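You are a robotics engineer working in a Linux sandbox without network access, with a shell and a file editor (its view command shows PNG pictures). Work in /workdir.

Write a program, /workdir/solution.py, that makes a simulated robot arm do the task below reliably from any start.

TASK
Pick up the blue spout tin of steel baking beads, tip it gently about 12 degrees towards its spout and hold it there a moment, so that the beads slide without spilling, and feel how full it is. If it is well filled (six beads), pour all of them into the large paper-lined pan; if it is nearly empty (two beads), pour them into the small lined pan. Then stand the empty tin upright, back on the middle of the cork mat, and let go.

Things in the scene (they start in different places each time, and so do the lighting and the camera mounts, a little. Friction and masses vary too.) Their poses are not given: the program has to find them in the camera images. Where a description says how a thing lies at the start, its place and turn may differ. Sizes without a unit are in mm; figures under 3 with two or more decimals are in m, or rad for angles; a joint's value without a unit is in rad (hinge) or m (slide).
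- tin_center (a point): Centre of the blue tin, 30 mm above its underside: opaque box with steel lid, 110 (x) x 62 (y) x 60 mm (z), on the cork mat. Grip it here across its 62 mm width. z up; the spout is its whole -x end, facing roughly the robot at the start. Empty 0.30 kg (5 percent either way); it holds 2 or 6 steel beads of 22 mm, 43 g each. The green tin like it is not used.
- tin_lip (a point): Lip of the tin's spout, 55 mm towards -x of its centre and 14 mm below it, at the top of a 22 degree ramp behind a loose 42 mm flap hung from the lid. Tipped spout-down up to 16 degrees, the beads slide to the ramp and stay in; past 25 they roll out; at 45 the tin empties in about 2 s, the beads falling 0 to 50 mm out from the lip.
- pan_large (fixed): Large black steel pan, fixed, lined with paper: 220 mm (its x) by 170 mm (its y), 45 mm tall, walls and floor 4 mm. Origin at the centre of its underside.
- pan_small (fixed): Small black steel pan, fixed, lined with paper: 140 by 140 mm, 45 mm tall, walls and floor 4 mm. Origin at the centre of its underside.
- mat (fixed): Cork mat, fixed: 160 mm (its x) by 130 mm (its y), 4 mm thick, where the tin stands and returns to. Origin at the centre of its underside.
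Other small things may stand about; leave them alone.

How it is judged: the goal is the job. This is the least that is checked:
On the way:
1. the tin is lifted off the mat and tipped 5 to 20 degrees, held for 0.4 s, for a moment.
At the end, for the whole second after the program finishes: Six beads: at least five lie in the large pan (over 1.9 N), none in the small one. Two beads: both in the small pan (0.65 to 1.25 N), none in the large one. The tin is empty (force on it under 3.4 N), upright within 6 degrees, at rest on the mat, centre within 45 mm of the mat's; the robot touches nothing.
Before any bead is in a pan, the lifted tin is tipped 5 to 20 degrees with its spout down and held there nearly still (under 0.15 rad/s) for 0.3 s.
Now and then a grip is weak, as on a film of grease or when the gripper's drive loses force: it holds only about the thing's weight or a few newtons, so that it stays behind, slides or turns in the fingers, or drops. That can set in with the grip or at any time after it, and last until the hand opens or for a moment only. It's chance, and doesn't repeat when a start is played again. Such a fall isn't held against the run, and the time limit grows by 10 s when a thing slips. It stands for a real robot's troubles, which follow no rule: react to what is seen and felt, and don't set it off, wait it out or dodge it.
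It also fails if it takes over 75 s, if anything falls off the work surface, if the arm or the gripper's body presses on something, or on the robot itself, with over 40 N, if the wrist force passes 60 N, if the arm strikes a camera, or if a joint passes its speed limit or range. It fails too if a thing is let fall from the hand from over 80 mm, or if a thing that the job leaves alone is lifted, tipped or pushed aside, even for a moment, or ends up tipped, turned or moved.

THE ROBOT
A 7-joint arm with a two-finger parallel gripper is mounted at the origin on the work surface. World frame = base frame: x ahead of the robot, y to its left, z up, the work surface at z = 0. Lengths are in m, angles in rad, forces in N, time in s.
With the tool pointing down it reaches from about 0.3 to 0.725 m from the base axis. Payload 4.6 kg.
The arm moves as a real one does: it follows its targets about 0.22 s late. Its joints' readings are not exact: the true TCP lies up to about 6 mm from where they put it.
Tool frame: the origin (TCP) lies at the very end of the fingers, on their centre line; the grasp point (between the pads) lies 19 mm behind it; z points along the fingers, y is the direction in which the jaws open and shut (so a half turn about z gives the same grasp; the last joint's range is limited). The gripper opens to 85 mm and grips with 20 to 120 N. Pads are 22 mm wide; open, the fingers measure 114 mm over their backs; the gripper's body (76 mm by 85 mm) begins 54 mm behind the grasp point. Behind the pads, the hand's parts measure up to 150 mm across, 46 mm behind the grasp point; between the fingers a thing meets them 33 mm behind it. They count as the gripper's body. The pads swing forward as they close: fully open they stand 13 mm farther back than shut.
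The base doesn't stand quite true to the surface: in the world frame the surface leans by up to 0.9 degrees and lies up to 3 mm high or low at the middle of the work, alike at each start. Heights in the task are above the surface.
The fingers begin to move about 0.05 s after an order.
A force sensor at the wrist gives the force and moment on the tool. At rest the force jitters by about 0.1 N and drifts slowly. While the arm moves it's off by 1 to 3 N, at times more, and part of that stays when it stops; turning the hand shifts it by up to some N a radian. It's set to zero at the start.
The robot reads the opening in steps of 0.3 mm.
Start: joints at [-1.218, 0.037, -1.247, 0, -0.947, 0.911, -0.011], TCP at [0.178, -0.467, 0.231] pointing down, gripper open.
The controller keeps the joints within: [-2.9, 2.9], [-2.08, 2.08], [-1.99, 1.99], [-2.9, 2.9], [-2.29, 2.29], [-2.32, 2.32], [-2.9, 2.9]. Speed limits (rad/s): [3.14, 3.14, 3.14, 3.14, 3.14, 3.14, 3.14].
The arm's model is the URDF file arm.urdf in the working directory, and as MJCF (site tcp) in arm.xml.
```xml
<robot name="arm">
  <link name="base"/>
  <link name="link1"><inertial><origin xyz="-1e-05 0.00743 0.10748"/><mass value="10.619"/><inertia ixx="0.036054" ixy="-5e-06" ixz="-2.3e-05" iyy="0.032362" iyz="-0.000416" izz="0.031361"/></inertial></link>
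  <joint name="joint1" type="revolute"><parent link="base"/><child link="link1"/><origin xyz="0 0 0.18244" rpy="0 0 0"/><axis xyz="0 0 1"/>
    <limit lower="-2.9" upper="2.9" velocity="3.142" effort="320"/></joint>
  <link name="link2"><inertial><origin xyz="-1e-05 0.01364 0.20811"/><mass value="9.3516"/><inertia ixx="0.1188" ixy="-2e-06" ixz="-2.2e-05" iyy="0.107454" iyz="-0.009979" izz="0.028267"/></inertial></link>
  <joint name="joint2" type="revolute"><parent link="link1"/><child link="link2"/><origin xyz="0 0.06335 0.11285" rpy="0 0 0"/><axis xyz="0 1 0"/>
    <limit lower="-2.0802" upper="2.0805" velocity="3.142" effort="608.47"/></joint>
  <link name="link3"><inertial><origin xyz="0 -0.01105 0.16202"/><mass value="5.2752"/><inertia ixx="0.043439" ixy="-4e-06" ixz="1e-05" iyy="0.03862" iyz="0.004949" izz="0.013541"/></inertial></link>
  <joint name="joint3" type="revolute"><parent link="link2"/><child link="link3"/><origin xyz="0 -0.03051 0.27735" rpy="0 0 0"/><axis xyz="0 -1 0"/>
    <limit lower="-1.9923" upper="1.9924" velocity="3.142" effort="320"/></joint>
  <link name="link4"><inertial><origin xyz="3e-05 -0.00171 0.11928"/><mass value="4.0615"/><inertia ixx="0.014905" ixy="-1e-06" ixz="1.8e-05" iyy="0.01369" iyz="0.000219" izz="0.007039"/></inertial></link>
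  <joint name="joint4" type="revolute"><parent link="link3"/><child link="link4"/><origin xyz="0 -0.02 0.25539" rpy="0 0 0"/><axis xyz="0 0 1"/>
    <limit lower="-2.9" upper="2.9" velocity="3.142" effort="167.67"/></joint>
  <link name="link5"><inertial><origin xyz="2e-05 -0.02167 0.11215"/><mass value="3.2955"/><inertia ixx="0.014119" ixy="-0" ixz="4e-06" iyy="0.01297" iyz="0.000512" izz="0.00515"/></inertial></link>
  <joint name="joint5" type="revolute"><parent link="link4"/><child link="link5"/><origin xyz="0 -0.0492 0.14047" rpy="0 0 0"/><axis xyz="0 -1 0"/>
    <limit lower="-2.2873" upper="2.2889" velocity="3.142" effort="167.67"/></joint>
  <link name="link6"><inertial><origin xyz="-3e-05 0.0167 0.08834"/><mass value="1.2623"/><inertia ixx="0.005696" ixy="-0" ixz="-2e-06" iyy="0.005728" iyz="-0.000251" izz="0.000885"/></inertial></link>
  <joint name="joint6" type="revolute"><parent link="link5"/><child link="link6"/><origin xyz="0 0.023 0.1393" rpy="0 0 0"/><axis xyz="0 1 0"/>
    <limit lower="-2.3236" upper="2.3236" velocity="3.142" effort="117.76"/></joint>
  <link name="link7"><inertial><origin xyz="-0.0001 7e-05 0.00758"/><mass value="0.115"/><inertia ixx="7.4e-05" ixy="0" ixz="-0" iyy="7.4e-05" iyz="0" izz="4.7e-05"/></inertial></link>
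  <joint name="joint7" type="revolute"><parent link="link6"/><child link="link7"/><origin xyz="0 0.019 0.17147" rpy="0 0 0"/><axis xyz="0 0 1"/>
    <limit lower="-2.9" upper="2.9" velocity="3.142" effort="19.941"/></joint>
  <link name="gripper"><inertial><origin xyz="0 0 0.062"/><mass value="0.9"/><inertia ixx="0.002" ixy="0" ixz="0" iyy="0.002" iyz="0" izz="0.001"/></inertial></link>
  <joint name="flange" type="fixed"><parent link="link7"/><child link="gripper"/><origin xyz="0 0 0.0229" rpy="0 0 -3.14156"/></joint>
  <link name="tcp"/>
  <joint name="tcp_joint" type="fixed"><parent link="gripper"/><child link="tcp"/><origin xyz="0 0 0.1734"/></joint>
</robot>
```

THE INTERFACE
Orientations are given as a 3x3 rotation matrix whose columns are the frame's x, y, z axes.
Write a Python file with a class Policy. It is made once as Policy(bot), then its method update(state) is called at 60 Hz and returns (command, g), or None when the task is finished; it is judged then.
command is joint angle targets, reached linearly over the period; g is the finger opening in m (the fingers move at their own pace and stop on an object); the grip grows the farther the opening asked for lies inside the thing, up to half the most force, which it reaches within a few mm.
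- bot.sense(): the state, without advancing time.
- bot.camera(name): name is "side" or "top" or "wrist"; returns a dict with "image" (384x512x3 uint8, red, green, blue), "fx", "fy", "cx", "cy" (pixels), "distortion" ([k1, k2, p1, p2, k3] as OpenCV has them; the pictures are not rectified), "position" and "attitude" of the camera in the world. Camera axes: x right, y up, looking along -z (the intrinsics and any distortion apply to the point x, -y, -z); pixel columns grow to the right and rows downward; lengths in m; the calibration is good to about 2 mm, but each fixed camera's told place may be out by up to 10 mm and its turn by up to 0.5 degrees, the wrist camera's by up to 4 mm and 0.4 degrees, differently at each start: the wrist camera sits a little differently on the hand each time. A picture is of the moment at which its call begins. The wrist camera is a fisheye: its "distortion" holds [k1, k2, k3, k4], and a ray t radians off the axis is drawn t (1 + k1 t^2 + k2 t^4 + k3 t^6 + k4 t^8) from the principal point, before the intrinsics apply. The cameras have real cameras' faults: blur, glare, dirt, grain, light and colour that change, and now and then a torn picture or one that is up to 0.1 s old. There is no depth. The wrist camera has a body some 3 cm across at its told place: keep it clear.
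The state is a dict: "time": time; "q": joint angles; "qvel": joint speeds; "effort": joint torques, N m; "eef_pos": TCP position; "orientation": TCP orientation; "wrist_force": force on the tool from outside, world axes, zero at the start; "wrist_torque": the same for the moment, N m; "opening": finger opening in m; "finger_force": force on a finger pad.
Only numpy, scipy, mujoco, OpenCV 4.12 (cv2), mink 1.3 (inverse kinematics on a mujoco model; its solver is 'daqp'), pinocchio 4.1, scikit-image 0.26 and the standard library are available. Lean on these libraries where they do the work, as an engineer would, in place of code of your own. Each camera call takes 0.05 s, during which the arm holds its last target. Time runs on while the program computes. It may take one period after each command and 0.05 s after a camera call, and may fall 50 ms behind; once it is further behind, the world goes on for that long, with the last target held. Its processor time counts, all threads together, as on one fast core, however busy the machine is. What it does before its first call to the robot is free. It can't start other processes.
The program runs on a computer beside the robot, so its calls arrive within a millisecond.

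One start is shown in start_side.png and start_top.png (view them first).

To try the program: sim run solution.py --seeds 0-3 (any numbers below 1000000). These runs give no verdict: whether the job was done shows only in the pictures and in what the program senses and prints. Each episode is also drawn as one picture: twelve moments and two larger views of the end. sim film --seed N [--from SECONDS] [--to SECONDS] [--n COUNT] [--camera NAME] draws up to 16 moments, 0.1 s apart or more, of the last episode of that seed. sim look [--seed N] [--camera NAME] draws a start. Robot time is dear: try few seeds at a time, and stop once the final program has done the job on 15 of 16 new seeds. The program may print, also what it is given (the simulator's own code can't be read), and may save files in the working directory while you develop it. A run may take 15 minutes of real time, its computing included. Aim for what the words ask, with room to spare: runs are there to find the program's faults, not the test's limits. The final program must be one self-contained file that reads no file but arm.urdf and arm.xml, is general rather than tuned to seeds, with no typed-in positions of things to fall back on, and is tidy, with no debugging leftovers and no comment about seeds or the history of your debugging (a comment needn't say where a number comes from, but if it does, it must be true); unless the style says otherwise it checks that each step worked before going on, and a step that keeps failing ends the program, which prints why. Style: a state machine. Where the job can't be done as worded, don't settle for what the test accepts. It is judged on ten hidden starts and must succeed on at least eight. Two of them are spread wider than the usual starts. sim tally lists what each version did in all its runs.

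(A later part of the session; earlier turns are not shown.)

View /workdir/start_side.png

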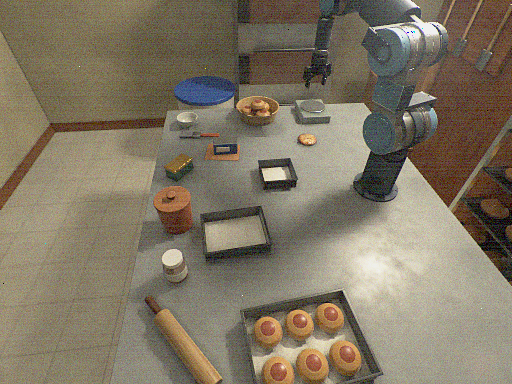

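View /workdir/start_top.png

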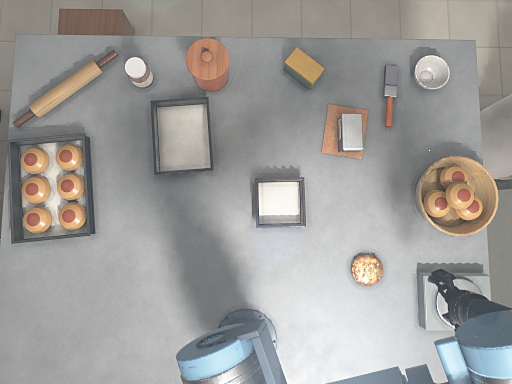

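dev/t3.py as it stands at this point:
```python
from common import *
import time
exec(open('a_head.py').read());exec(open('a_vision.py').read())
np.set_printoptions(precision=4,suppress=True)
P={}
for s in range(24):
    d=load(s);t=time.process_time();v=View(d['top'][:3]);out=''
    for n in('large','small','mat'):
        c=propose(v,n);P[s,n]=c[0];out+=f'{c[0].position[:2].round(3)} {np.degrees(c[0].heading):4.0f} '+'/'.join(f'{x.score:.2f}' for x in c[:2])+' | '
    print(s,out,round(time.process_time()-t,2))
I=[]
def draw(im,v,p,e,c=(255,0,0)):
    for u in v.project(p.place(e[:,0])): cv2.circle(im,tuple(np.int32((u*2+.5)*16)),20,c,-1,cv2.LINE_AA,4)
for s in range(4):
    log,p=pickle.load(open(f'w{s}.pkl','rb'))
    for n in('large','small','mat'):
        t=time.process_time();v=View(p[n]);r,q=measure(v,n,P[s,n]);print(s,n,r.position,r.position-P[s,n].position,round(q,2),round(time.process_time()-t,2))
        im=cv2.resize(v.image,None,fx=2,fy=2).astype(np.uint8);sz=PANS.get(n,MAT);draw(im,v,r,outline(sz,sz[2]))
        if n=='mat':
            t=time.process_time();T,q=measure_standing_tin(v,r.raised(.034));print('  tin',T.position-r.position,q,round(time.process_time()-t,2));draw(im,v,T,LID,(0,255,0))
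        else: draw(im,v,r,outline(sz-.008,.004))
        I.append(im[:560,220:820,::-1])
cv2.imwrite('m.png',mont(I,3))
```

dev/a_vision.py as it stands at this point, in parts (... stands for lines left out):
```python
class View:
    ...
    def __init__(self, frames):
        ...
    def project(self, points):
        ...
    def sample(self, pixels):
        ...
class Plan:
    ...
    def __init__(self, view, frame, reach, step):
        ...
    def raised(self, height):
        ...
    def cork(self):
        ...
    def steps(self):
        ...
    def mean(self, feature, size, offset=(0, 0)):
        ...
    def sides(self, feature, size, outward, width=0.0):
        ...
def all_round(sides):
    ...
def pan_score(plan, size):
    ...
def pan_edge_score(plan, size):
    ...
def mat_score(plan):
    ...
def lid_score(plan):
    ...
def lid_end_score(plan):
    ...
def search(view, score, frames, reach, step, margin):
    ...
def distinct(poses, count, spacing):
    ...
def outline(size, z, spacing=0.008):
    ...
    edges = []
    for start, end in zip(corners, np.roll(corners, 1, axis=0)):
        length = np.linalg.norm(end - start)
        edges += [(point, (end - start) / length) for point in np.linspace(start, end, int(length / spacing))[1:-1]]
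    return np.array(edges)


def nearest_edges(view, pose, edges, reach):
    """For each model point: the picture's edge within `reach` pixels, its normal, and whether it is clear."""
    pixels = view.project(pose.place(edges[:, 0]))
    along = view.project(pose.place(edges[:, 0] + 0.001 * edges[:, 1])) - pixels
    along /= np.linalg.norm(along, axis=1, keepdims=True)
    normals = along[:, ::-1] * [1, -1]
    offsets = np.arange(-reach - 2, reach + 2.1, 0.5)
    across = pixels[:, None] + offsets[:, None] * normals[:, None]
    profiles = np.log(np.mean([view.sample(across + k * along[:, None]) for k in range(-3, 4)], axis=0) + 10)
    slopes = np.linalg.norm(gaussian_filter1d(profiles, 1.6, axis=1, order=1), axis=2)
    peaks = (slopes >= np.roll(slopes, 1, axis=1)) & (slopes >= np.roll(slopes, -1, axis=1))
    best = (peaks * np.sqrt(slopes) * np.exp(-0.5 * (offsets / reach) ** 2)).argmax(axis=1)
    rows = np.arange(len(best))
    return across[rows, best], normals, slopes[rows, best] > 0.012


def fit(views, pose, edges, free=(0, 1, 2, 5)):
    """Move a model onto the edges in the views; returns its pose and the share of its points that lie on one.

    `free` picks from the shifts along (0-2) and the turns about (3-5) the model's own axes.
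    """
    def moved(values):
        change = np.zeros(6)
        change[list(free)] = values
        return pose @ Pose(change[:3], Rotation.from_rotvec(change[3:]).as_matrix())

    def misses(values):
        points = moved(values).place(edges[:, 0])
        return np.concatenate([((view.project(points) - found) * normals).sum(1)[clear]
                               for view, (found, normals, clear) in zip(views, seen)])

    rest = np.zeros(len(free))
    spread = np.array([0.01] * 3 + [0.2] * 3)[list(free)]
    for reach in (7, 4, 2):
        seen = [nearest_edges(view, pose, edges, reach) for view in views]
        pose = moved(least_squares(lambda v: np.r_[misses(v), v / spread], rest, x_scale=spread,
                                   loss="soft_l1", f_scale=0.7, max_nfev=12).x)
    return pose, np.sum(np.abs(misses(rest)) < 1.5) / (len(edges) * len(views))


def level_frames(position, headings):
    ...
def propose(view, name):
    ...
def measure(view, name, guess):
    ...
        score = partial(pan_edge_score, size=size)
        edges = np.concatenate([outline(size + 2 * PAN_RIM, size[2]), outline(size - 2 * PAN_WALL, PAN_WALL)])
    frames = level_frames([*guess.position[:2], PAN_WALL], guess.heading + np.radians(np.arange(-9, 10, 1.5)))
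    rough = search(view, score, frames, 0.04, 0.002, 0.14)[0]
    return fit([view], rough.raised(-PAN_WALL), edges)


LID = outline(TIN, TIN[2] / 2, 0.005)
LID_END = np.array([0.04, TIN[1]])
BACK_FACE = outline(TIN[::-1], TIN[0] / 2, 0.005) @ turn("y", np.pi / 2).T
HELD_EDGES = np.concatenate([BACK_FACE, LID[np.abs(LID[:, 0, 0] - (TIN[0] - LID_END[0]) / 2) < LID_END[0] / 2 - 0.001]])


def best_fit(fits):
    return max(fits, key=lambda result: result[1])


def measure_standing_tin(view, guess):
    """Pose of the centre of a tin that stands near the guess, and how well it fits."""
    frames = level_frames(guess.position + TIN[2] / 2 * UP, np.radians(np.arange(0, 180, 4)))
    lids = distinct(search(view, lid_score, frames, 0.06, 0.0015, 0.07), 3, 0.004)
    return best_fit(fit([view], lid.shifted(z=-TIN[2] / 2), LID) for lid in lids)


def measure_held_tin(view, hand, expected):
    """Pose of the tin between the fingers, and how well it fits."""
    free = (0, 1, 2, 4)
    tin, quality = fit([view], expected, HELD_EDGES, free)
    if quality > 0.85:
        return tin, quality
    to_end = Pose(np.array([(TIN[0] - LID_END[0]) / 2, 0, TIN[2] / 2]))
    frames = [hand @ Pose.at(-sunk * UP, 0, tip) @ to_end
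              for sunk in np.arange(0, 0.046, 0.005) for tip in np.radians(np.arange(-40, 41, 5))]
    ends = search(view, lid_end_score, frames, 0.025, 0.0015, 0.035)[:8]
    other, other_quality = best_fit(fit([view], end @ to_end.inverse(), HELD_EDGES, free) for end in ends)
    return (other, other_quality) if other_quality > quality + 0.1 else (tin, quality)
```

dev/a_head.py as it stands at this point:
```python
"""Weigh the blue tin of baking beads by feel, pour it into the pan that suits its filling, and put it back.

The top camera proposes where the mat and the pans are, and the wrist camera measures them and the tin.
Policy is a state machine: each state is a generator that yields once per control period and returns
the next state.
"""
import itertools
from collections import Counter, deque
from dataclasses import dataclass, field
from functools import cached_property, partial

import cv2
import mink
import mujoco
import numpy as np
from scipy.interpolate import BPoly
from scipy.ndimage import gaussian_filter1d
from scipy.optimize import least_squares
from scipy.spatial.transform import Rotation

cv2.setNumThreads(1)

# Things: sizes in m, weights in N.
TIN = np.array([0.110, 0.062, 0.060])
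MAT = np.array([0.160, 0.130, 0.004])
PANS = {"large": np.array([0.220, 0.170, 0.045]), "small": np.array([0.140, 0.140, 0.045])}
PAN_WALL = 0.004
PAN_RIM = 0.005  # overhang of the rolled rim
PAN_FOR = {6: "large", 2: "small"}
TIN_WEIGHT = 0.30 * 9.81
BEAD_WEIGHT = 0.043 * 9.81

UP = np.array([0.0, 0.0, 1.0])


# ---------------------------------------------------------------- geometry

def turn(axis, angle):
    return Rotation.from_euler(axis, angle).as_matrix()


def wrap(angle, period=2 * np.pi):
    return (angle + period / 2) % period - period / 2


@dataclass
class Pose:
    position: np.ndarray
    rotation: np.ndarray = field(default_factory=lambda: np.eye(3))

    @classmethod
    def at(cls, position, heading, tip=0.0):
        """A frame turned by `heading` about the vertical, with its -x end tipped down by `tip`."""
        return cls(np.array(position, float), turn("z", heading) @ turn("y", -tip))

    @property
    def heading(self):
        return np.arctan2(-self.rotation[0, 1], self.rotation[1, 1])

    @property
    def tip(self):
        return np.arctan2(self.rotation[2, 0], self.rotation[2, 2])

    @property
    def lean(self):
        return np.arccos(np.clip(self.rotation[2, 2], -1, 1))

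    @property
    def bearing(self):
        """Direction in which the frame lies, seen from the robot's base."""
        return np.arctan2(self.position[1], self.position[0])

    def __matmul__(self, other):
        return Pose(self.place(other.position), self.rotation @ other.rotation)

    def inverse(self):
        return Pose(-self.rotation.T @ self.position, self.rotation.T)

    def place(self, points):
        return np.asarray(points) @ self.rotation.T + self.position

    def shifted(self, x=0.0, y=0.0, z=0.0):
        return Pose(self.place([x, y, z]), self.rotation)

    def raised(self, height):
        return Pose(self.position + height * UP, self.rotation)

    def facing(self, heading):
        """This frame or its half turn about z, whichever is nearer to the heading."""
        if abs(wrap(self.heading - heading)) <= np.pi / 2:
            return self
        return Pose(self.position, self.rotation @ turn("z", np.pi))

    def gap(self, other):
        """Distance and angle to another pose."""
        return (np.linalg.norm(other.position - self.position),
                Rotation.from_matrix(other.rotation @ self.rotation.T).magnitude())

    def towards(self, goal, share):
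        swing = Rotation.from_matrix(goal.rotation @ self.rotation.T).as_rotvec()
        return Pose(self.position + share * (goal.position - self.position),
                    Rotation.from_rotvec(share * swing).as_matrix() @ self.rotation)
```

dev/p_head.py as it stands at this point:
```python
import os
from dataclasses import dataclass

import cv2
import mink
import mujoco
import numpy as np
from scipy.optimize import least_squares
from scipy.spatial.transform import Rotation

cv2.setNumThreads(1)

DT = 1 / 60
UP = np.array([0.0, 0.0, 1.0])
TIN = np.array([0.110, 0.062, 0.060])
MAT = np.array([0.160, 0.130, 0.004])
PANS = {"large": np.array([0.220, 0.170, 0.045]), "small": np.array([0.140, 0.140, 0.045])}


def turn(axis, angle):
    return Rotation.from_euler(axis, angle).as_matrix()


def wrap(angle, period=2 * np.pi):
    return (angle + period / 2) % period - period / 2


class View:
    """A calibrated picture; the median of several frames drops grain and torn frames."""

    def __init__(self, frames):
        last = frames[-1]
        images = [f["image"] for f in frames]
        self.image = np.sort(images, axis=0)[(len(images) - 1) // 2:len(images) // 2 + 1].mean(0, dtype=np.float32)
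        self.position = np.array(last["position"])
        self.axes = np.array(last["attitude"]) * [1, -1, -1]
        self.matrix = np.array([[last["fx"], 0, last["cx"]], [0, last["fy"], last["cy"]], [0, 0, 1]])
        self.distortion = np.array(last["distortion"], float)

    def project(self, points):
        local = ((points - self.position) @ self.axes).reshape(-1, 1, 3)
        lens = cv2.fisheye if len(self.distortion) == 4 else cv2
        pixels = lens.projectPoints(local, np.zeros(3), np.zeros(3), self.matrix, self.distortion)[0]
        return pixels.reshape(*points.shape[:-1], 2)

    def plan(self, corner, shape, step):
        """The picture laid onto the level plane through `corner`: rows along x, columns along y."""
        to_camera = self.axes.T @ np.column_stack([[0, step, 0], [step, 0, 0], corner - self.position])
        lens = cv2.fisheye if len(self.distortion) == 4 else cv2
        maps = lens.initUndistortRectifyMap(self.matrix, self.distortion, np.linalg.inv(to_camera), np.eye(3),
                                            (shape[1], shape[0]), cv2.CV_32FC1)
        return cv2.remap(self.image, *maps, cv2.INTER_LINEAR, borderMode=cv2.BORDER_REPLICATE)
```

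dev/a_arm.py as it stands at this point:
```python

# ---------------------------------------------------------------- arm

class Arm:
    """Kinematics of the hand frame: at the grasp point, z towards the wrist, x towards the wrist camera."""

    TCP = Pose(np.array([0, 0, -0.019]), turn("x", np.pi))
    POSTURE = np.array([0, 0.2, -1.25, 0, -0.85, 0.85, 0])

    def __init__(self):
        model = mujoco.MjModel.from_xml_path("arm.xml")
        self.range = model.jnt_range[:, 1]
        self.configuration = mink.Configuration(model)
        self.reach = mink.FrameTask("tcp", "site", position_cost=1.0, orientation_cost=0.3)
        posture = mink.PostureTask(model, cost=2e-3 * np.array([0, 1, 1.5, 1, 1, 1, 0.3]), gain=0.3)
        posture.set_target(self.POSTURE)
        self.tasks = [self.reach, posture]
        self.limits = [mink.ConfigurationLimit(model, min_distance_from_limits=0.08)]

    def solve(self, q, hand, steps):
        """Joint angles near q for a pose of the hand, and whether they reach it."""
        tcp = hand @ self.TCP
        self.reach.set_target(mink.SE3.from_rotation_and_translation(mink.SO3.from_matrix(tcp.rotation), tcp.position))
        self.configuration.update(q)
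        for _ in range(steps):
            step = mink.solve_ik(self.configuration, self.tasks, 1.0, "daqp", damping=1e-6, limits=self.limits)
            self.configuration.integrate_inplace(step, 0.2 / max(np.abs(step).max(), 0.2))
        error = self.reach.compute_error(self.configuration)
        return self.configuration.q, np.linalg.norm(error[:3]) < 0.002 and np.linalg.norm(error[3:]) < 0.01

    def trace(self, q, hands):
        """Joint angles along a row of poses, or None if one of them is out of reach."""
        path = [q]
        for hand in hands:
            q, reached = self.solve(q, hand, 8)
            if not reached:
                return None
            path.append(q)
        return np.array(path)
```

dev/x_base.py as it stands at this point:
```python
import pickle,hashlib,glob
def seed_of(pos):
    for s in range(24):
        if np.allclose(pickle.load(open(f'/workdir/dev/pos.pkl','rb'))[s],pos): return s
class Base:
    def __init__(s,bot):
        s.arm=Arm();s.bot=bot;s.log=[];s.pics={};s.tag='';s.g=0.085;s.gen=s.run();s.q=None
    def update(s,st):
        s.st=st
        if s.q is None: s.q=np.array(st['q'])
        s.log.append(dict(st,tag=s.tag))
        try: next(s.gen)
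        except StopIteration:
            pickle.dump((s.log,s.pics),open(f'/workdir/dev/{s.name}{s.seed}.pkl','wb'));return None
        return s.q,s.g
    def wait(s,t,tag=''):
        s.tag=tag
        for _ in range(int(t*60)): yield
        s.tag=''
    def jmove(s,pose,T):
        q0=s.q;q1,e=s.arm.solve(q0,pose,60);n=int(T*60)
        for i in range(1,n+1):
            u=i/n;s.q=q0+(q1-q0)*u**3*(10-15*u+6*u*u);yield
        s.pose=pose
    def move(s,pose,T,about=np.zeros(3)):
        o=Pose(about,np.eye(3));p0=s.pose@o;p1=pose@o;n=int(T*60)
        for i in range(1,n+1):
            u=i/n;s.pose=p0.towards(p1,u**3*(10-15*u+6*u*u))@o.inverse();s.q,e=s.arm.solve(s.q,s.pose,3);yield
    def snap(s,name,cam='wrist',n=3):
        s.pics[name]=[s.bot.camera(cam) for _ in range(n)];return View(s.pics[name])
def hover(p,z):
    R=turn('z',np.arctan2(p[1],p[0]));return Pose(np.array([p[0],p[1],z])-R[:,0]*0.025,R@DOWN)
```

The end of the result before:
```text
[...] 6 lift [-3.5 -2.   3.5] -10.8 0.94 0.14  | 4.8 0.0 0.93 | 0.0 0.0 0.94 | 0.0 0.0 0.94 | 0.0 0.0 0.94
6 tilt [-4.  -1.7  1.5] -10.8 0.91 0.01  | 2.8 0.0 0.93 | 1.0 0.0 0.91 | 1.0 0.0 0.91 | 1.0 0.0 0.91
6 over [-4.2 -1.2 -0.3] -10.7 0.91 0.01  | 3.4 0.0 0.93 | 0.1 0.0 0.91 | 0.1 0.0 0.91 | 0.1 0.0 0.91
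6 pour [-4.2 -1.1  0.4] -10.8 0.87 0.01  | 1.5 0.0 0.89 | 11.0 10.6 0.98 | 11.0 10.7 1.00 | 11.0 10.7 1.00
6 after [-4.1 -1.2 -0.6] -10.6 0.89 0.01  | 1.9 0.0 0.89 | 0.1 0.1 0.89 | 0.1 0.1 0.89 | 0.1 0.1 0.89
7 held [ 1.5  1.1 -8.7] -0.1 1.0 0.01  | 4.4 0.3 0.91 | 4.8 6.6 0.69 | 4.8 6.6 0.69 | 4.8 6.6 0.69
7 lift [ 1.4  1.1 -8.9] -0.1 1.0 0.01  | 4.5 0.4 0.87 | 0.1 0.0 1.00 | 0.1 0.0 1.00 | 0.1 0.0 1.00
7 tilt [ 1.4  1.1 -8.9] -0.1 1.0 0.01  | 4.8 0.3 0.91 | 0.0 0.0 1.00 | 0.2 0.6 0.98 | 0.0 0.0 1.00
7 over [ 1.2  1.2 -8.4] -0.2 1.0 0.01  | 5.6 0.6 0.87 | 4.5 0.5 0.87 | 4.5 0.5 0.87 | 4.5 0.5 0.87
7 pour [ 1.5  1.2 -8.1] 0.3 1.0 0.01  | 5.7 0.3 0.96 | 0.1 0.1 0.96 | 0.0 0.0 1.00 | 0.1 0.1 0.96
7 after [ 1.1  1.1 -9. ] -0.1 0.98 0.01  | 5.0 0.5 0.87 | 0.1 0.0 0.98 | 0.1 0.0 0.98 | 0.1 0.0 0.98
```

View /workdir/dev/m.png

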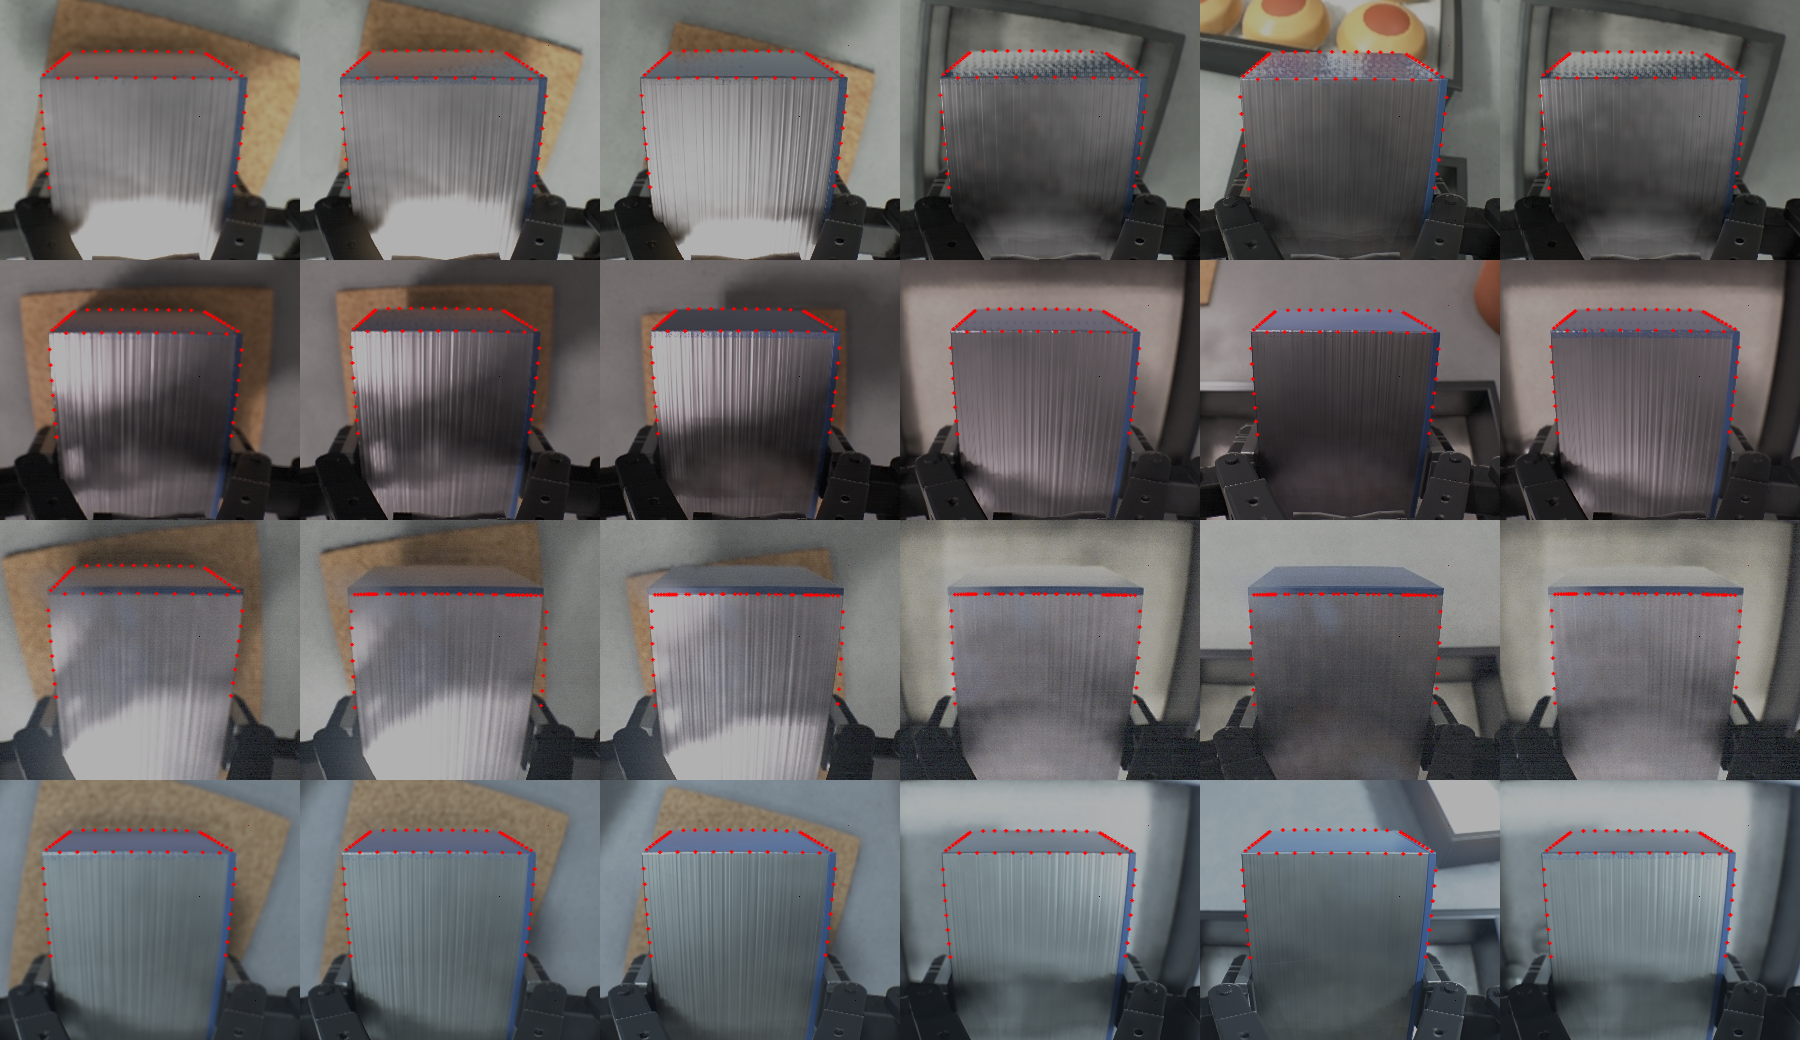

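```bash
cd /workdir/dev; python - <<'E'
s=open('a_vision.py').read()
s=s[:s.index("LID = outline")]
s=s.replace("def fit(views, pose, edges, free=(0, 1, 2, 5)):","def fit(views, pose, edges, free=LEVEL, reaches=(7, 4, 2)):").replace("for reach in (7, 4, 2):","for reach in reaches:")
s=s.replace('''lie on one.

    `free` picks from the shifts along (0-2) and the turns about (3-5) the model's own axes.
    """''','''lie on one."""''')
s=s.replace('''def nearest_edges''','''LID = outline(TIN, TIN[2] / 2, 0.005)
LID_END = np.array([0.045, TIN[1]])
LID_END_EDGES = np.array([edge for edge in outline(TIN, TIN[2] / 2, 0.003) if edge[0, 0] > TIN[0] / 2 - LID_END[0]])
BACK_FACE = outline(TIN[::-1], TIN[0] / 2, 0.006) @ turn("y", np.pi / 2).T

# What a fit may change: shifts along (0-2) and turns about (3-5) the model's own axes.
SHIFT, LEVEL, BETWEEN_PADS, ANY = (0, 1, 2), (0, 1, 2, 5), (0, 1, 2, 4), (0, 1, 2, 3, 4, 5)


def nearest_edges''')
s+='''def best_fit(fits):
    return max(fits, key=lambda result: result[1], default=(None, 0.0))


def underside(tin):
    """Height of the tin's lowest corner."""
    return tin.position[2] - np.abs(tin.rotation[2]) @ TIN / 2


def measure_standing_tin(view, guess):
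    """Pose of the centre of a tin that stands near the guess, and how well it fits."""
    frames = level_frames(guess.position + TIN[2] / 2 * UP, np.radians(np.arange(0, 180, 4)))
    lids = distinct(search(view, lid_score, frames, 0.06, 0.0015, 0.07), 2, 0.004)
    return best_fit(fit([view], lid.shifted(z=-TIN[2] / 2), LID) for lid in lids)


def measure_fallen_tin(views, guess):
    """The same for a tin that may lean on a pan's rim, from two views."""
    leans = [turn("y", -a) for a in np.radians(np.arange(-40, 61, 10))]
    leans += [turn("x", a) for a in np.radians([-40, -20, 20, 40])]
    frames = []
    for lean, swing, gap in itertools.product(leans, np.radians(np.arange(-28, 29, 7)), (-0.02, 0.0, 0.02, 0.04)):
        tin = Pose(guess.position, turn("z", guess.heading + swing) @ lean)
        frames.append(tin.raised(gap + PAN_WALL - underside(tin)).shifted(z=TIN[2] / 2))
    tins = [lid.shifted(z=-TIN[2] / 2) for lid in search(views[0], lid_score, frames, 0.08, 0.0025, 0.065)]
    tins = [tin for tin in tins if -0.02 < underside(tin) < 0.06][:25]
    tins = [fit(views, fit(views[:1], tin, LID, ANY, (7, 3))[0], LID, ANY)[0] for tin in tins]
    return best_fit((tin, np.mean([lid_contrast(view, tin) for view in views]))
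                    for tin in tins if -0.015 < underside(tin) < 0.06)


def lid_contrast(view, tin):
    scores = lid_score(Plan(view, tin.shifted(z=TIN[2] / 2), 0.069, 0.0015))
    middle = len(scores) // 2
    return scores[middle - 1:middle + 2, middle - 1:middle + 2].max()


def measure_held_tin(view, hand, expected):
    """Pose of the tin between the fingers, and how well it fits."""
    def back_shows(tin):
        return tin.inverse().place(view.position)[0] > TIN[0] / 2 + 0.005

    def fit_from(start):
        if not back_shows(start):
            tin, quality = fit([view], start, LID_END_EDGES, BETWEEN_PADS, CLOSE_UP)
            return tin, 0.8 * quality
        tin, quality = fit([view], start, HELD_EDGES, BETWEEN_PADS, CLOSE_UP)
        return tin, quality * back_shows(tin)

    unmoved = fit_from(expected)
    if unmoved[1] > 0.75:
        return unmoved
    to_end = Pose(np.array([(TIN[0] - LID_END[0]) / 2, 0, TIN[2] / 2]))
    frames = [hand @ Pose.at(-sunk * UP, 0, tip) @ to_end
              for sunk in np.arange(0, 0.046, 0.005) for tip in np.radians(np.arange(-40, 41, 5))]
    ends = search(view, lid_end_score, frames, 0.025, 0.0015, 0.035)[:12]
    moved = best_fit(fit_from(end @ to_end.inverse()) for end in ends)
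    return moved if moved[1] > unmoved[1] + 0.15 else unmoved


def count_beads(view, pan, size):
    return -1

'''
s=s.replace(""".T

# What a""",""".T
HELD_EDGES = np.concatenate([LID_END_EDGES, BACK_FACE])
CLOSE_UP = (12, 7, 4, 2)  # how far a fit to the held tin looks for edges in each round, pixels

# What a""")
open('a_vision.py','w').write(s)
h=open('a_head.py').read().replace("import BPoly","import CubicSpline")
h=h.replace('''UP = np''','''# Motion.
DT = 1 / 60
SETTLE = 0.45  # for the arm to catch up with its target
LOOK_HEIGHT = 0.22
CARRY_HEIGHT = 0.102  # of the tin's centre; its underside clears the pans
POUR_HEIGHT = 0.098
POUR_SETBACK = 0.034  # of the tin's centre from the pan's, which puts the lip over the middle
FEEL_LIFT = 0.04
FEEL_TIP = np.radians(12)
CARRY_TIP = np.radians(-4)  # spout a little up, so that the beads stay at the back
POUR_TIP = np.radians(48)

# Gripper.
OPEN, SHUT = 0.085, 0.045
GRIP_RISE = 0.005  # above the tin's centre, which keeps the lid off the knuckles
FIRM_GRIP = 35.0
BUMP = 18.0

GOOD_FIT = 0.55
MAX_FAULTS = 3

UP = np''')
h+='''
def line(start, goal):
    """A path: a function from the share of the way to a pose."""
    return partial(start.towards, goal)


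def sweep(start, goal):
    """A path round the base that bows inwards, away from what stands at the back of the bench."""
    def polar(pose):
        angles = Rotation.from_matrix(turn("z", -pose.bearing) @ pose.rotation).as_euler("ZYX")
        return np.array([pose.bearing, np.hypot(*pose.position[:2]), pose.position[2], *angles])

    def path(share):
        bearing, radius, height, *angles = a + share * (b - a)
        radius -= 4 * bow * share * (1 - share)
        return Pose.at([0, 0, height], bearing) @ Pose(np.array([radius, 0, 0]), turn("ZYX", angles))

    a, b = polar(start), polar(goal)
    bow = np.clip((a[1] + b[1]) / 2 - 0.46, 0, 0.3 * start.gap(goal)[0])
    return path

'''
open('a_head.py','w').write(h)
a=open('a_arm.py').read()
a=a.replace('''    def solve(''','''    def hand(self, q):
        self.configuration.update(q)
        tcp = self.configuration.get_transform_frame_to_world("tcp", "site")
        return Pose(tcp.translation().copy(), tcp.rotation().as_matrix()) @ self.TCP.inverse()

    def solve(''')
open('a_arm.py','w').write(a)
E
cat > a_policy.py <<'E'

# ---------------------------------------------------------------- the job

class Fault(Exception):
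    """A step did not work; the machine goes on in the state `retry`."""

    def __init__(self, reason, retry):
        super().__init__(reason)
        self.retry = retry


class Policy:
    def __init__(self, bot):
        self.bot = bot
        self.arm = Arm()
        self.history = deque(maxlen=60)
        self.q = None
        self.opening = OPEN
        self.proposals = {}
        self.places = {}  # undersides of the mat and the pans
        self.tin = None  # its centre, as last seen out of the hand
        self.held = None  # its centre in the hand frame, while it is gripped
        self.home = None  # its centre when it stands on the middle of the mat
        self.grip_trusted = False
        self.tare = np.zeros(3)
        self.beads = None
        self.pours = 0
        self.emptied = False
        self.machine = self.run()

    def update(self, state):
        self.history.append(state)
        if self.q is None:
            self.q = np.array(state["q"])
        try:
            next(self.machine)
        except StopIteration:
            return None
        return self.q, self.opening

    def run(self):
        faults = Counter()
        state = self.survey
        while state:
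            try:
                state = yield from state()
            except Fault as fault:
                self.say(f"{state.__name__}: {fault}")
                faults[state] += 1
                if faults[state] > MAX_FAULTS:
                    self.say(f"giving up, {state.__name__} keeps failing: {fault}")
                    return
                state = fault.retry
                yield

    # ------------------------------------------------------------ states

    def survey(self):
        view = self.look("top")
        self.proposals = {name: propose(view, name) for name in (*PANS, "mat") if name not in self.places}
        yield
        for name, poses in self.proposals.items():
            if not poses:
                raise Fault(f"the top camera shows nothing like '{name}'", self.survey)
        return self.find_pans

    def find_pans(self):
        for name in sorted(PANS.keys() - self.places.keys(), key=lambda pan: self.proposals[pan][0].bearing):
            yield from self.find(name)
        return self.find_tin

    def find_tin(self):
        view = yield from self.find("mat")
        tin, quality = measure_standing_tin(view, self.places["mat"].raised(MAT[2] + TIN[2] / 2))
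        if quality < GOOD_FIT:
            raise Fault("no tin to be seen on the mat", self.find_tin)
        self.tin = tin.facing(tin.bearing)
        return self.aim

    def aim(self):
        """Line the hand up with the tin and measure it again from close by."""
        yield from self.move(self.tin.shifted(x=-0.03, z=0.11))
        standing = self.tin.lean < np.radians(6)
        start = Pose.at(self.tin.position, self.tin.heading) if standing else self.tin
        tin, quality = fit([self.look()], start, LID, LEVEL if standing else ANY)
        if quality < GOOD_FIT or tin.gap(start)[0] > 0.015:
            raise Fault("the close view of the tin does not fit", self.find_fallen_tin if self.home else self.find_tin)
        self.tin = tin
        return self.grasp

    def grasp(self):
        grip, self.opening = self.choose_grip()
        yield from self.move(grip.shifted(z=0.062), settle=0)
        yield from self.move(grip, 1.4, settle=SETTLE + 0.4)
        self.tare = self.mean_force(0.4)
        # The pads swing forward as they close, so they meet the tin slowly.
        for self.opening in np.linspace(TIN[1] + 0.009, TIN[1] - 0.005, 55):
            yield
        self.opening = SHUT
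        yield from self.pause(0.25)
        self.held = grip.inverse() @ self.tin
        if not self.gripping():
            raise Fault("the fingers did not close on the tin's width", self.let_go)
        if self.sensed["finger_force"] < FIRM_GRIP:
            raise Fault("the grip is weak", self.let_go)
        tin, quality = fit([self.look()], self.tin.shifted(z=0.002), HELD_EDGES, SHIFT, CLOSE_UP)
        if quality > GOOD_FIT:
            self.held = grip.inverse() @ tin
        if self.home is None:
            mat = self.places["mat"].facing(self.tin.bearing)
            self.home = Pose.at([*mat.position[:2], self.load.position[2]], mat.heading)
        self.grip_trusted = True
        return self.lift

    def lift(self):
        height = self.home.position[2] + FEEL_LIFT if self.beads is None else CARRY_HEIGHT
        yield from self.move(Pose.at([*self.load.position[:2], height], self.load.heading), 1.3, SETTLE + 0.2, bump=45)
        self.check_hold()
        if self.weight(0.2) < TIN_WEIGHT / 2:
            raise Fault("the hand does not bear the tin", self.recover)
        return self.next_step()

    def feel(self):
        """Tip the tin so that the beads slide to the ramp, hold it still and weigh it."""
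        yield from self.move(Pose.at(self.load.position, self.load.heading, FEEL_TIP), 2.0, SETTLE + 1.0)
        weight = self.weight(0.9)
        self.check_hold()
        estimate = (weight - TIN_WEIGHT) / BEAD_WEIGHT
        beads = min(PAN_FOR, key=lambda count: abs(count - estimate))
        if abs(beads - estimate) > 1.5:
            raise Fault(f"{weight:.2f} N is the weight of neither filling", self.bring_back)
        self.beads = beads
        self.say(f"the tipped tin weighs {weight:.2f} N: {beads} beads, for the {PAN_FOR[beads]} pan")
        return self.carry

    def carry(self):
        yield from self.rise()
        yield from self.move(self.choose_pour(), path=sweep, accel=0.6, settle=SETTLE + 0.4)
        self.check_hold()
        return self.pour

    def pour(self):
        start, before = self.load, self.weight(0.4)
        self.pours += 1
        yield from self.follow(self.pour_path(start), 3.6, settle=SETTLE + 2.0)
        self.check_hold()
        yield from self.move(start, 1.8, SETTLE + 0.4)
        self.check_hold()
        after = self.weight(0.4)
        self.say(f"pouring took the weight from {before:.2f} to {after:.2f} N")
        all_at_once = before - after > (self.beads - 0.5) * BEAD_WEIGHT
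        # When some beads may have left in an earlier pour, only the weight that remains can tell.
        self.emptied = all_at_once or (self.pours > 1 and after < TIN_WEIGHT + 1.5 * BEAD_WEIGHT)
        if not self.emptied:
            raise Fault("the tin does not feel empty", self.pour)
        return self.bring_back

    def bring_back(self):
        if np.hypot(*(self.home.position - self.load.position)[:2]) > 0.03:
            yield from self.rise()
            above = Pose.at([*self.home.position[:2], CARRY_HEIGHT], self.home.heading, CARRY_TIP)
            yield from self.move(above, path=sweep, accel=1.0 if self.emptied else 0.6)
            self.check_hold()
        return self.set_down

    def set_down(self):
        """Lower the tin until the mat takes its weight."""
        yield from self.move(self.home.raised(0.005 if self.grip_trusted else 0.010), 1.2, SETTLE + 0.1)
        while self.weight(2 * DT) > 0.5:
            if underside(self.load) < underside(self.home) - 0.012:
                raise Fault("the tin does not meet the mat", self.recover)
            self.q, _ = self.arm.solve(self.q, self.hand.raised(-0.004 * DT), 2)
            yield
        self.q, _ = self.arm.solve(self.q, self.hand.raised(0.0006), 2)
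        yield from self.pause(0.15)
        return self.let_go

    def let_go(self):
        """Open the hand and draw it back along the fingers."""
        if self.held:
            self.tin, self.held = self.load, None
        self.grip_trusted = False
        self.opening = self.widest_opening(self.hand) or TIN[1] + 0.006
        yield from self.pause(0.5)
        yield from self.move(self.hand.shifted(z=0.06), 0.7, settle=0)
        return self.check_tin if self.tin.gap(self.home)[0] < 0.06 else self.find_fallen_tin

    def check_tin(self):
        yield from self.move(self.viewpoint(self.home, self.home.heading, 0.17))
        tin, quality = measure_standing_tin(self.look(), self.home)
        if quality < 0.7:
            raise Fault("the tin is not standing on the mat", self.find_fallen_tin)
        self.tin = tin.facing(self.tin.heading)
        if not self.emptied:
            return self.aim
        offset = np.hypot(*(tin.position - self.home.position)[:2])
        if offset > 0.02:
            raise Fault("the tin is off the middle of the mat", self.aim)
        self.say(f"the tin stands {offset * 1000:.0f} mm from the middle of the mat")
        return self.check_pan

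    def check_pan(self):
        name = PAN_FOR[self.beads]
        pan = self.places[name]
        yield from self.move(self.viewpoint(pan, pan.bearing), path=sweep)
        self.say(f"finished: {count_beads(self.look(), pan, PANS[name])} of {self.beads} beads seen in the {name} pan")

    def recover(self):
        """After a slip or a bump: go on, put the tin back for a new grip, or pick it up where it fell."""
        self.grip_trusted = False
        yield from self.pause(SETTLE + 0.2)
        if not self.gripping() or abs(self.weight(0.2) - TIN_WEIGHT - 3 * BEAD_WEIGHT) > 5 * BEAD_WEIGHT:
            return self.let_go
        self.look_at_hold()
        self.grip_trusted = (self.sensed["finger_force"] > FIRM_GRIP and self.held.lean < np.radians(6)
                             and np.linalg.norm(self.held.position) < 0.014)
        return self.lift if self.grip_trusted else self.bring_back

    def find_fallen_tin(self):
        views = []
        for side in (-0.03, 0.03):
            yield from self.move(self.viewpoint(self.tin, self.tin.heading).shifted(x=-0.03, y=side))
            views.append(self.look())
        tin, contrast = measure_fallen_tin(views, self.tin)
        if contrast < 0.3:
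            raise Fault("the fallen tin is not to be seen lid up", self.find_fallen_tin)
        self.tin = tin
        self.say(f"found the tin again, leaning {np.degrees(tin.lean):.0f} degrees")
        return self.aim

    def next_step(self):
        return self.feel if self.beads is None else self.bring_back if self.emptied else self.carry

    # ------------------------------------------------------------ planning

    @staticmethod
    def viewpoint(thing, heading, height=LOOK_HEIGHT):
        spot = thing.position[:2] * min(1.0, 0.73 / np.hypot(*thing.position[:2]))
        return Pose.at([*spot, height], heading).shifted(x=-0.025)

    def widest_opening(self, hand):
        """The widest opening at which the fingers stay off the pans' walls, or None."""
        for opening in (OPEN, 0.079, 0.073):
            across = [side * (opening / 2 + out) for side in (1, -1) for out in (0, 0.008, 0.016)]
            points = hand.place(list(itertools.product((-0.011, 0, 0.011), across, (-0.014, 0, 0.014, 0.028))))
            if not any(self.in_wall(name, points) for name in PANS):
                return opening
        return None

    def in_wall(self, name, points):
        local, size = self.places[name].inverse().place(points), PANS[name]
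        outside = (np.abs(local[:, :2]) - size[:2] / 2).max(axis=1)
        return np.any((np.abs(outside) < PAN_RIM + 0.003) & (local[:, 2] < size[2] + 0.004))

    def choose_grip(self):
        """The hand's pose and opening: at the tin's centre, or as near to it as the pans allow."""
        offsets = itertools.product((0, 0.012, -0.012, 0.024, -0.024), np.arange(GRIP_RISE, 0.037, 0.003))
        for along, rise in sorted(offsets, key=np.linalg.norm):
            grip = self.tin.shifted(x=along, z=rise)
            if opening := self.widest_opening(grip):
                return grip, opening
        raise Fault("a pan leaves no room for the fingers", self.find_fallen_tin)

    @staticmethod
    def pour_path(start):
        """The tin tips about its centre, and has drawn back before the beads roll out."""
        def path(share):
            level = Pose.at(start.position, start.heading).raised(share * (POUR_HEIGHT - CARRY_HEIGHT))
            centre = level.shifted(x=POUR_SETBACK * (1 - (1 - share) ** 3)).position
            return Pose.at(centre, start.heading, start.tip + share * (POUR_TIP - start.tip))

        return path

    def choose_pour(self):
        """The tin's pose over the pan: spout across the arm's reach, square to the pan if the joints allow."""
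        pan = self.places[PAN_FOR[self.beads]]

        def cost(swing):
            askew = abs(wrap(pan.bearing + swing - pan.heading, np.pi / 2))
            return askew + 0.6 * abs(abs(swing) - np.radians(70)) - 0.1 * swing * pan.bearing

        for swing in sorted(np.radians([side * a for side in (1, -1) for a in range(45, 106, 5)]), key=cost):
            start = Pose.at(pan.position + CARRY_HEIGHT * UP, pan.bearing + swing, CARRY_TIP)
            legs = (sweep(self.load, start), self.pour_path(start))
            joints = self.arm.trace(self.q, [leg(s) @ self.held.inverse() for leg in legs for s in np.linspace(0, 1, 9)])
            if joints is not None and np.all(np.abs(joints[-9:]) < self.arm.range - 0.12):
                return start
        raise Fault("no way of pouring is within reach", self.bring_back)

    # ------------------------------------------------------------ sensing

    @property
    def sensed(self):
        return self.history[-1]

    @property
    def hand(self):
        return self.arm.hand(self.q)

    @property
    def load(self):
        """What moves steer: the tin while it is held, otherwise the hand."""
        return self.hand @ self.held if self.held else self.hand

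    def say(self, text):
        print(f"{self.sensed['time']:5.1f} s  {text}")

    def look(self, camera="wrist"):
        return View([self.bot.camera(camera) for _ in range(3)])

    def mean_force(self, seconds):
        return np.mean([state["wrist_force"] for state in list(self.history)[-round(seconds / DT):]], axis=0)

    def weight(self, seconds):
        return (self.tare - self.mean_force(seconds))[2]

    def gripping(self):
        return abs(self.sensed["opening"] - TIN[1]) < 0.004

    def find(self, name):
        """Visit the places proposed for the mat or a pan until the wrist camera confirms one."""
        for guess in self.proposals[name]:
            yield from self.move(self.viewpoint(guess, guess.bearing), path=sweep)
            view = self.look()
            pose, quality = measure(view, name, guess)
            if quality > GOOD_FIT:
                self.places[name] = pose
                return view
        raise Fault(f"the wrist camera does not confirm '{name}'", self.survey)

    def look_at_hold(self):
        """Update the tin's pose in the hand; returns whether it is still where it was."""
        hand, expected = self.hand, self.load
        tin, quality = measure_held_tin(self.look(), hand, expected)
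        shift, angle = expected.gap(tin)
        if quality < GOOD_FIT or (shift < 0.002 and angle < np.radians(2)):
            return True
        self.held = hand.inverse() @ tin
        return shift < 0.008 and angle < np.radians(4)

    def check_hold(self):
        if not self.look_at_hold() and self.grip_trusted:
            raise Fault("the tin has slipped in the fingers", self.recover)

    def watch(self, bump):
        """Break off a move if the tin is lost, the grip weakens or the hand meets something."""
        if self.held and not self.gripping():
            raise Fault("the tin has left the fingers", self.recover)
        if self.grip_trusted and self.sensed["finger_force"] < FIRM_GRIP:
            raise Fault("the grip has weakened", self.recover)
        if np.linalg.norm(self.mean_force(2 * DT) - self.tare) > bump:
            self.q = np.array(self.history[-6]["q"])
            raise Fault("the hand has met something", self.recover if self.tin else self.survey)

    # ------------------------------------------------------------ moving

    @staticmethod
    def pause(seconds):
        yield from range(round(seconds / DT))

    def rise(self):
        """Bring the held tin to the height and attitude at which it is carried."""
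        goal = Pose.at([*self.load.position[:2], CARRY_HEIGHT], self.load.heading, CARRY_TIP)
        shift, angle = self.load.gap(goal)
        if shift > 0.012 or angle > 0.1:
            yield from self.move(goal, 1.2, settle=0)

    def move(self, goal, seconds=0.5, settle=SETTLE, path=line, **limits):
        yield from self.follow(path(self.load, goal), seconds, settle, **limits)

    def follow(self, path, seconds, settle, accel=1.5, bump=BUMP):
        """Steer the load along a path from rest to rest, in `seconds` or as much longer as the limits need."""
        shares = np.linspace(0, 1, 21)
        poses = [path(share) for share in shares]
        joints = self.arm.trace(self.q, [pose @ self.held.inverse() if self.held else pose for pose in poses[1:]])
        if joints is None:
            raise Fault("the move is out of the arm's reach", self.recover if self.tin else self.survey)
        length = np.linalg.norm(np.diff([pose.position for pose in poses], axis=0), axis=1).sum()
        ease = np.polynomial.Polynomial([0, 0, 0, 10, -15, 6])  # least jerk; its second derivative peaks at 5.8
        spline = CubicSpline(shares, joints)
        joint_rate = np.abs(spline(ease(shares), 1) * ease.deriv()(shares)[:, None]).max()
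        seconds = max(seconds, np.sqrt(5.8 * length / accel), joint_rate / JOINT_SPEED)
        steps = round(seconds / DT)
        for step in range(1, steps + round(settle / DT) + 1):
            self.q = spline(ease(min(step / steps, 1.0)))
            yield
            self.watch(bump)
E
sed -i 's/^SETTLE = /JOINT_SPEED = 1.7\nSETTLE = /' a_head.py
cat > z_dev.py <<'E'


import pickle,hashlib
_P=Policy
INJECT=None
class Policy(_P):
    def __init__(s,bot):
        super().__init__(bot);s.log=[];s.pics=[];s.id=None;s.cur=None;s.t0=0;s.inj=None;s.spec=None
    def state_name(s):
        g=s.machine.gi_yieldfrom
        return g.__name__ if g else s.cur
    def look(s,camera='wrist'):
        import sys
        f=[s.bot.camera(camera) for _ in range(3)]
        if s.id is None:
            s.id=hashlib.md5(np.asarray(f[0]['position']).tobytes()).hexdigest()[:6];print('id',s.id)
            if INJECT:
                P=pickle.load(open('/workdir/dev/pos.pkl','rb'));k=[i for i in range(24) if np.allclose(P[i],f[0]['position'])][0];s.spec=INJECT.get(k);print('inject',s.spec)
        s.pics.append(dict(t=s.sensed['time'],by=sys._getframe(1).f_code.co_name,state=s.cur,frames=f,hand=vars(s.hand),tin=s.tin and vars(s.tin),held=s.held and vars(s.held)))
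        return View(f)
    def update(s,st):
        r=super().update(st);n=s.state_name()
        if n!=s.cur: s.cur=n;s.t0=st['time']
        s.log.append(dict(st,tag=n,cmd=s.q))
        if s.spec and r is not None:
            n0,dt,g,dur=s.spec
            if s.inj is None and n==n0 and st['time']-s.t0>dt: s.inj=st['time'];print('injected',round(s.inj,2))
            if s.inj and st['time']<s.inj+dur: r=(r[0],max(g,r[1]))
        if r is None: pickle.dump((s.log,s.pics,{k:vars(v) for k,v in s.places.items()},s.beads),open(f'/workdir/dev/e_{s.id}.pkl','wb'))
        return r
E
cat > build.sh <<'E'
cd /workdir/dev; cat a_head.py a_vision.py a_arm.py a_policy.py | grep -v '#DEV' > ../solution.py; cat ../solution.py z_dev.py > logged.py; [ -n "$1" ] && echo "INJECT=$1" >> logged.py; true
E
cat > go.sh <<'E'
bash /workdir/dev/build.sh "$2"; cd /workdir; sim run dev/logged.py --seeds $1 > dev/log; sed 's/(forces smoothed.*limit)//' dev/log; python - <<'F'
import re,os
for s,h in re.findall(r'seed (\d+):.*?id (\w{6})\n',open('dev/log').read(),re.S):
    if os.path.exists(f'dev/e_{h}.pkl'): os.rename(f'dev/e_{h}.pkl',f'dev/e{s}.pkl')
F
E
bash go.sh 8-13
```

```text
seed 8: ran (40.13 s, 0.44 s of it while the program computed)
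  peaks : {'wrist_N': 27.85, 'joint_speed': 0.52}
  printed:
    id 58189a
     16.2 s  the tipped tin weighs 3.89 N: 2 beads, for the small pan
     29.2 s  pouring took the weight from 3.84 to 3.10 N
     36.9 s  the tin stands 3 mm from the middle of the mat
     38.7 s  finished: -1 of 2 beads seen in the small pan
seed 9: ran (41.96 s, 0.51 s of it while the program computed)
  peaks : {'wrist_N': 23.45, 'joint_speed': 0.43}
  printed:
    id 129f1f
     16.9 s  the tipped tin weighs 3.91 N: 2 beads, for the small pan
     30.4 s  pouring took the weight from 3.96 to 3.12 N
     38.4 s  the tin stands 3 mm from the middle of the mat
     40.4 s  finished: -1 of 2 beads seen in the small pan
seed 10: ran (39.9 s, 0.53 s of it while the program computed)
  peaks : {'wrist_N': 29.32, 'joint_speed': 0.41}
  printed:
    id 26a552
     16.7 s  the tipped tin weighs 3.94 N: 2 beads, for the small pan
     29.6 s  pouring took the weight from 3.79 to 3.02 N
     36.7 s  the tin stands 1 mm from the middle of the mat
     38.4 s  finished: -1 of 2 beads seen in the small pan
seed 11: ran (42.54 s, 0.49 s of it while the program computed)
  peaks : {'wrist_N': 22.03, 'joint_speed': 0.44}
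  printed:
    id 4f3037
     16.7 s  the tipped tin weighs 5.48 N: 6 beads, for the large pan
     30.5 s  pouring took the weight from 5.47 to 3.09 N
     38.7 s  the tin stands 3 mm from the middle of the mat
     41.1 s  finished: -1 of 6 beads seen in the large pan
seed 12: ran (41.65 s, 0.47 s of it while the program computed)
  peaks : {'wrist_N': 26.35, 'joint_speed': 0.48}
  printed:
    id 15e655
     17.5 s  the tipped tin weighs 5.37 N: 6 beads, for the large pan
     30.7 s  pouring took the weight from 5.52 to 2.96 N
     38.3 s  the tin stands 4 mm from the middle of the mat
     40.2 s  finished: -1 of 6 beads seen in the large pan
seed 13: ran (42.56 s, 0.47 s of it while the program computed)
  peaks : {'wrist_N': 23.15, 'joint_speed': 0.49}
  printed:
    id a300ae
     17.7 s  the tipped tin weighs 3.99 N: 2 beads, for the small pan
     31.1 s  pouring took the weight from 3.89 to 3.14 N
     39.0 s  the tin stands 3 mm from the middle of the mat
     41.1 s  finished: -1 of 2 beads seen in the small pan
seed 8 drawn, picture: /workdir/pics/film_38_8.png
seed 9 drawn, picture: /workdir/pics/film_38_9.png
seed 10 drawn, picture: /workdir/pics/film_38_10.png
seed 11 drawn, picture: /workdir/pics/film_38_11.png
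seed 12 drawn, picture: /workdir/pics/film_38_12.png
seed 13 drawn, picture: /workdir/pics/film_38_13.png
6 run
```

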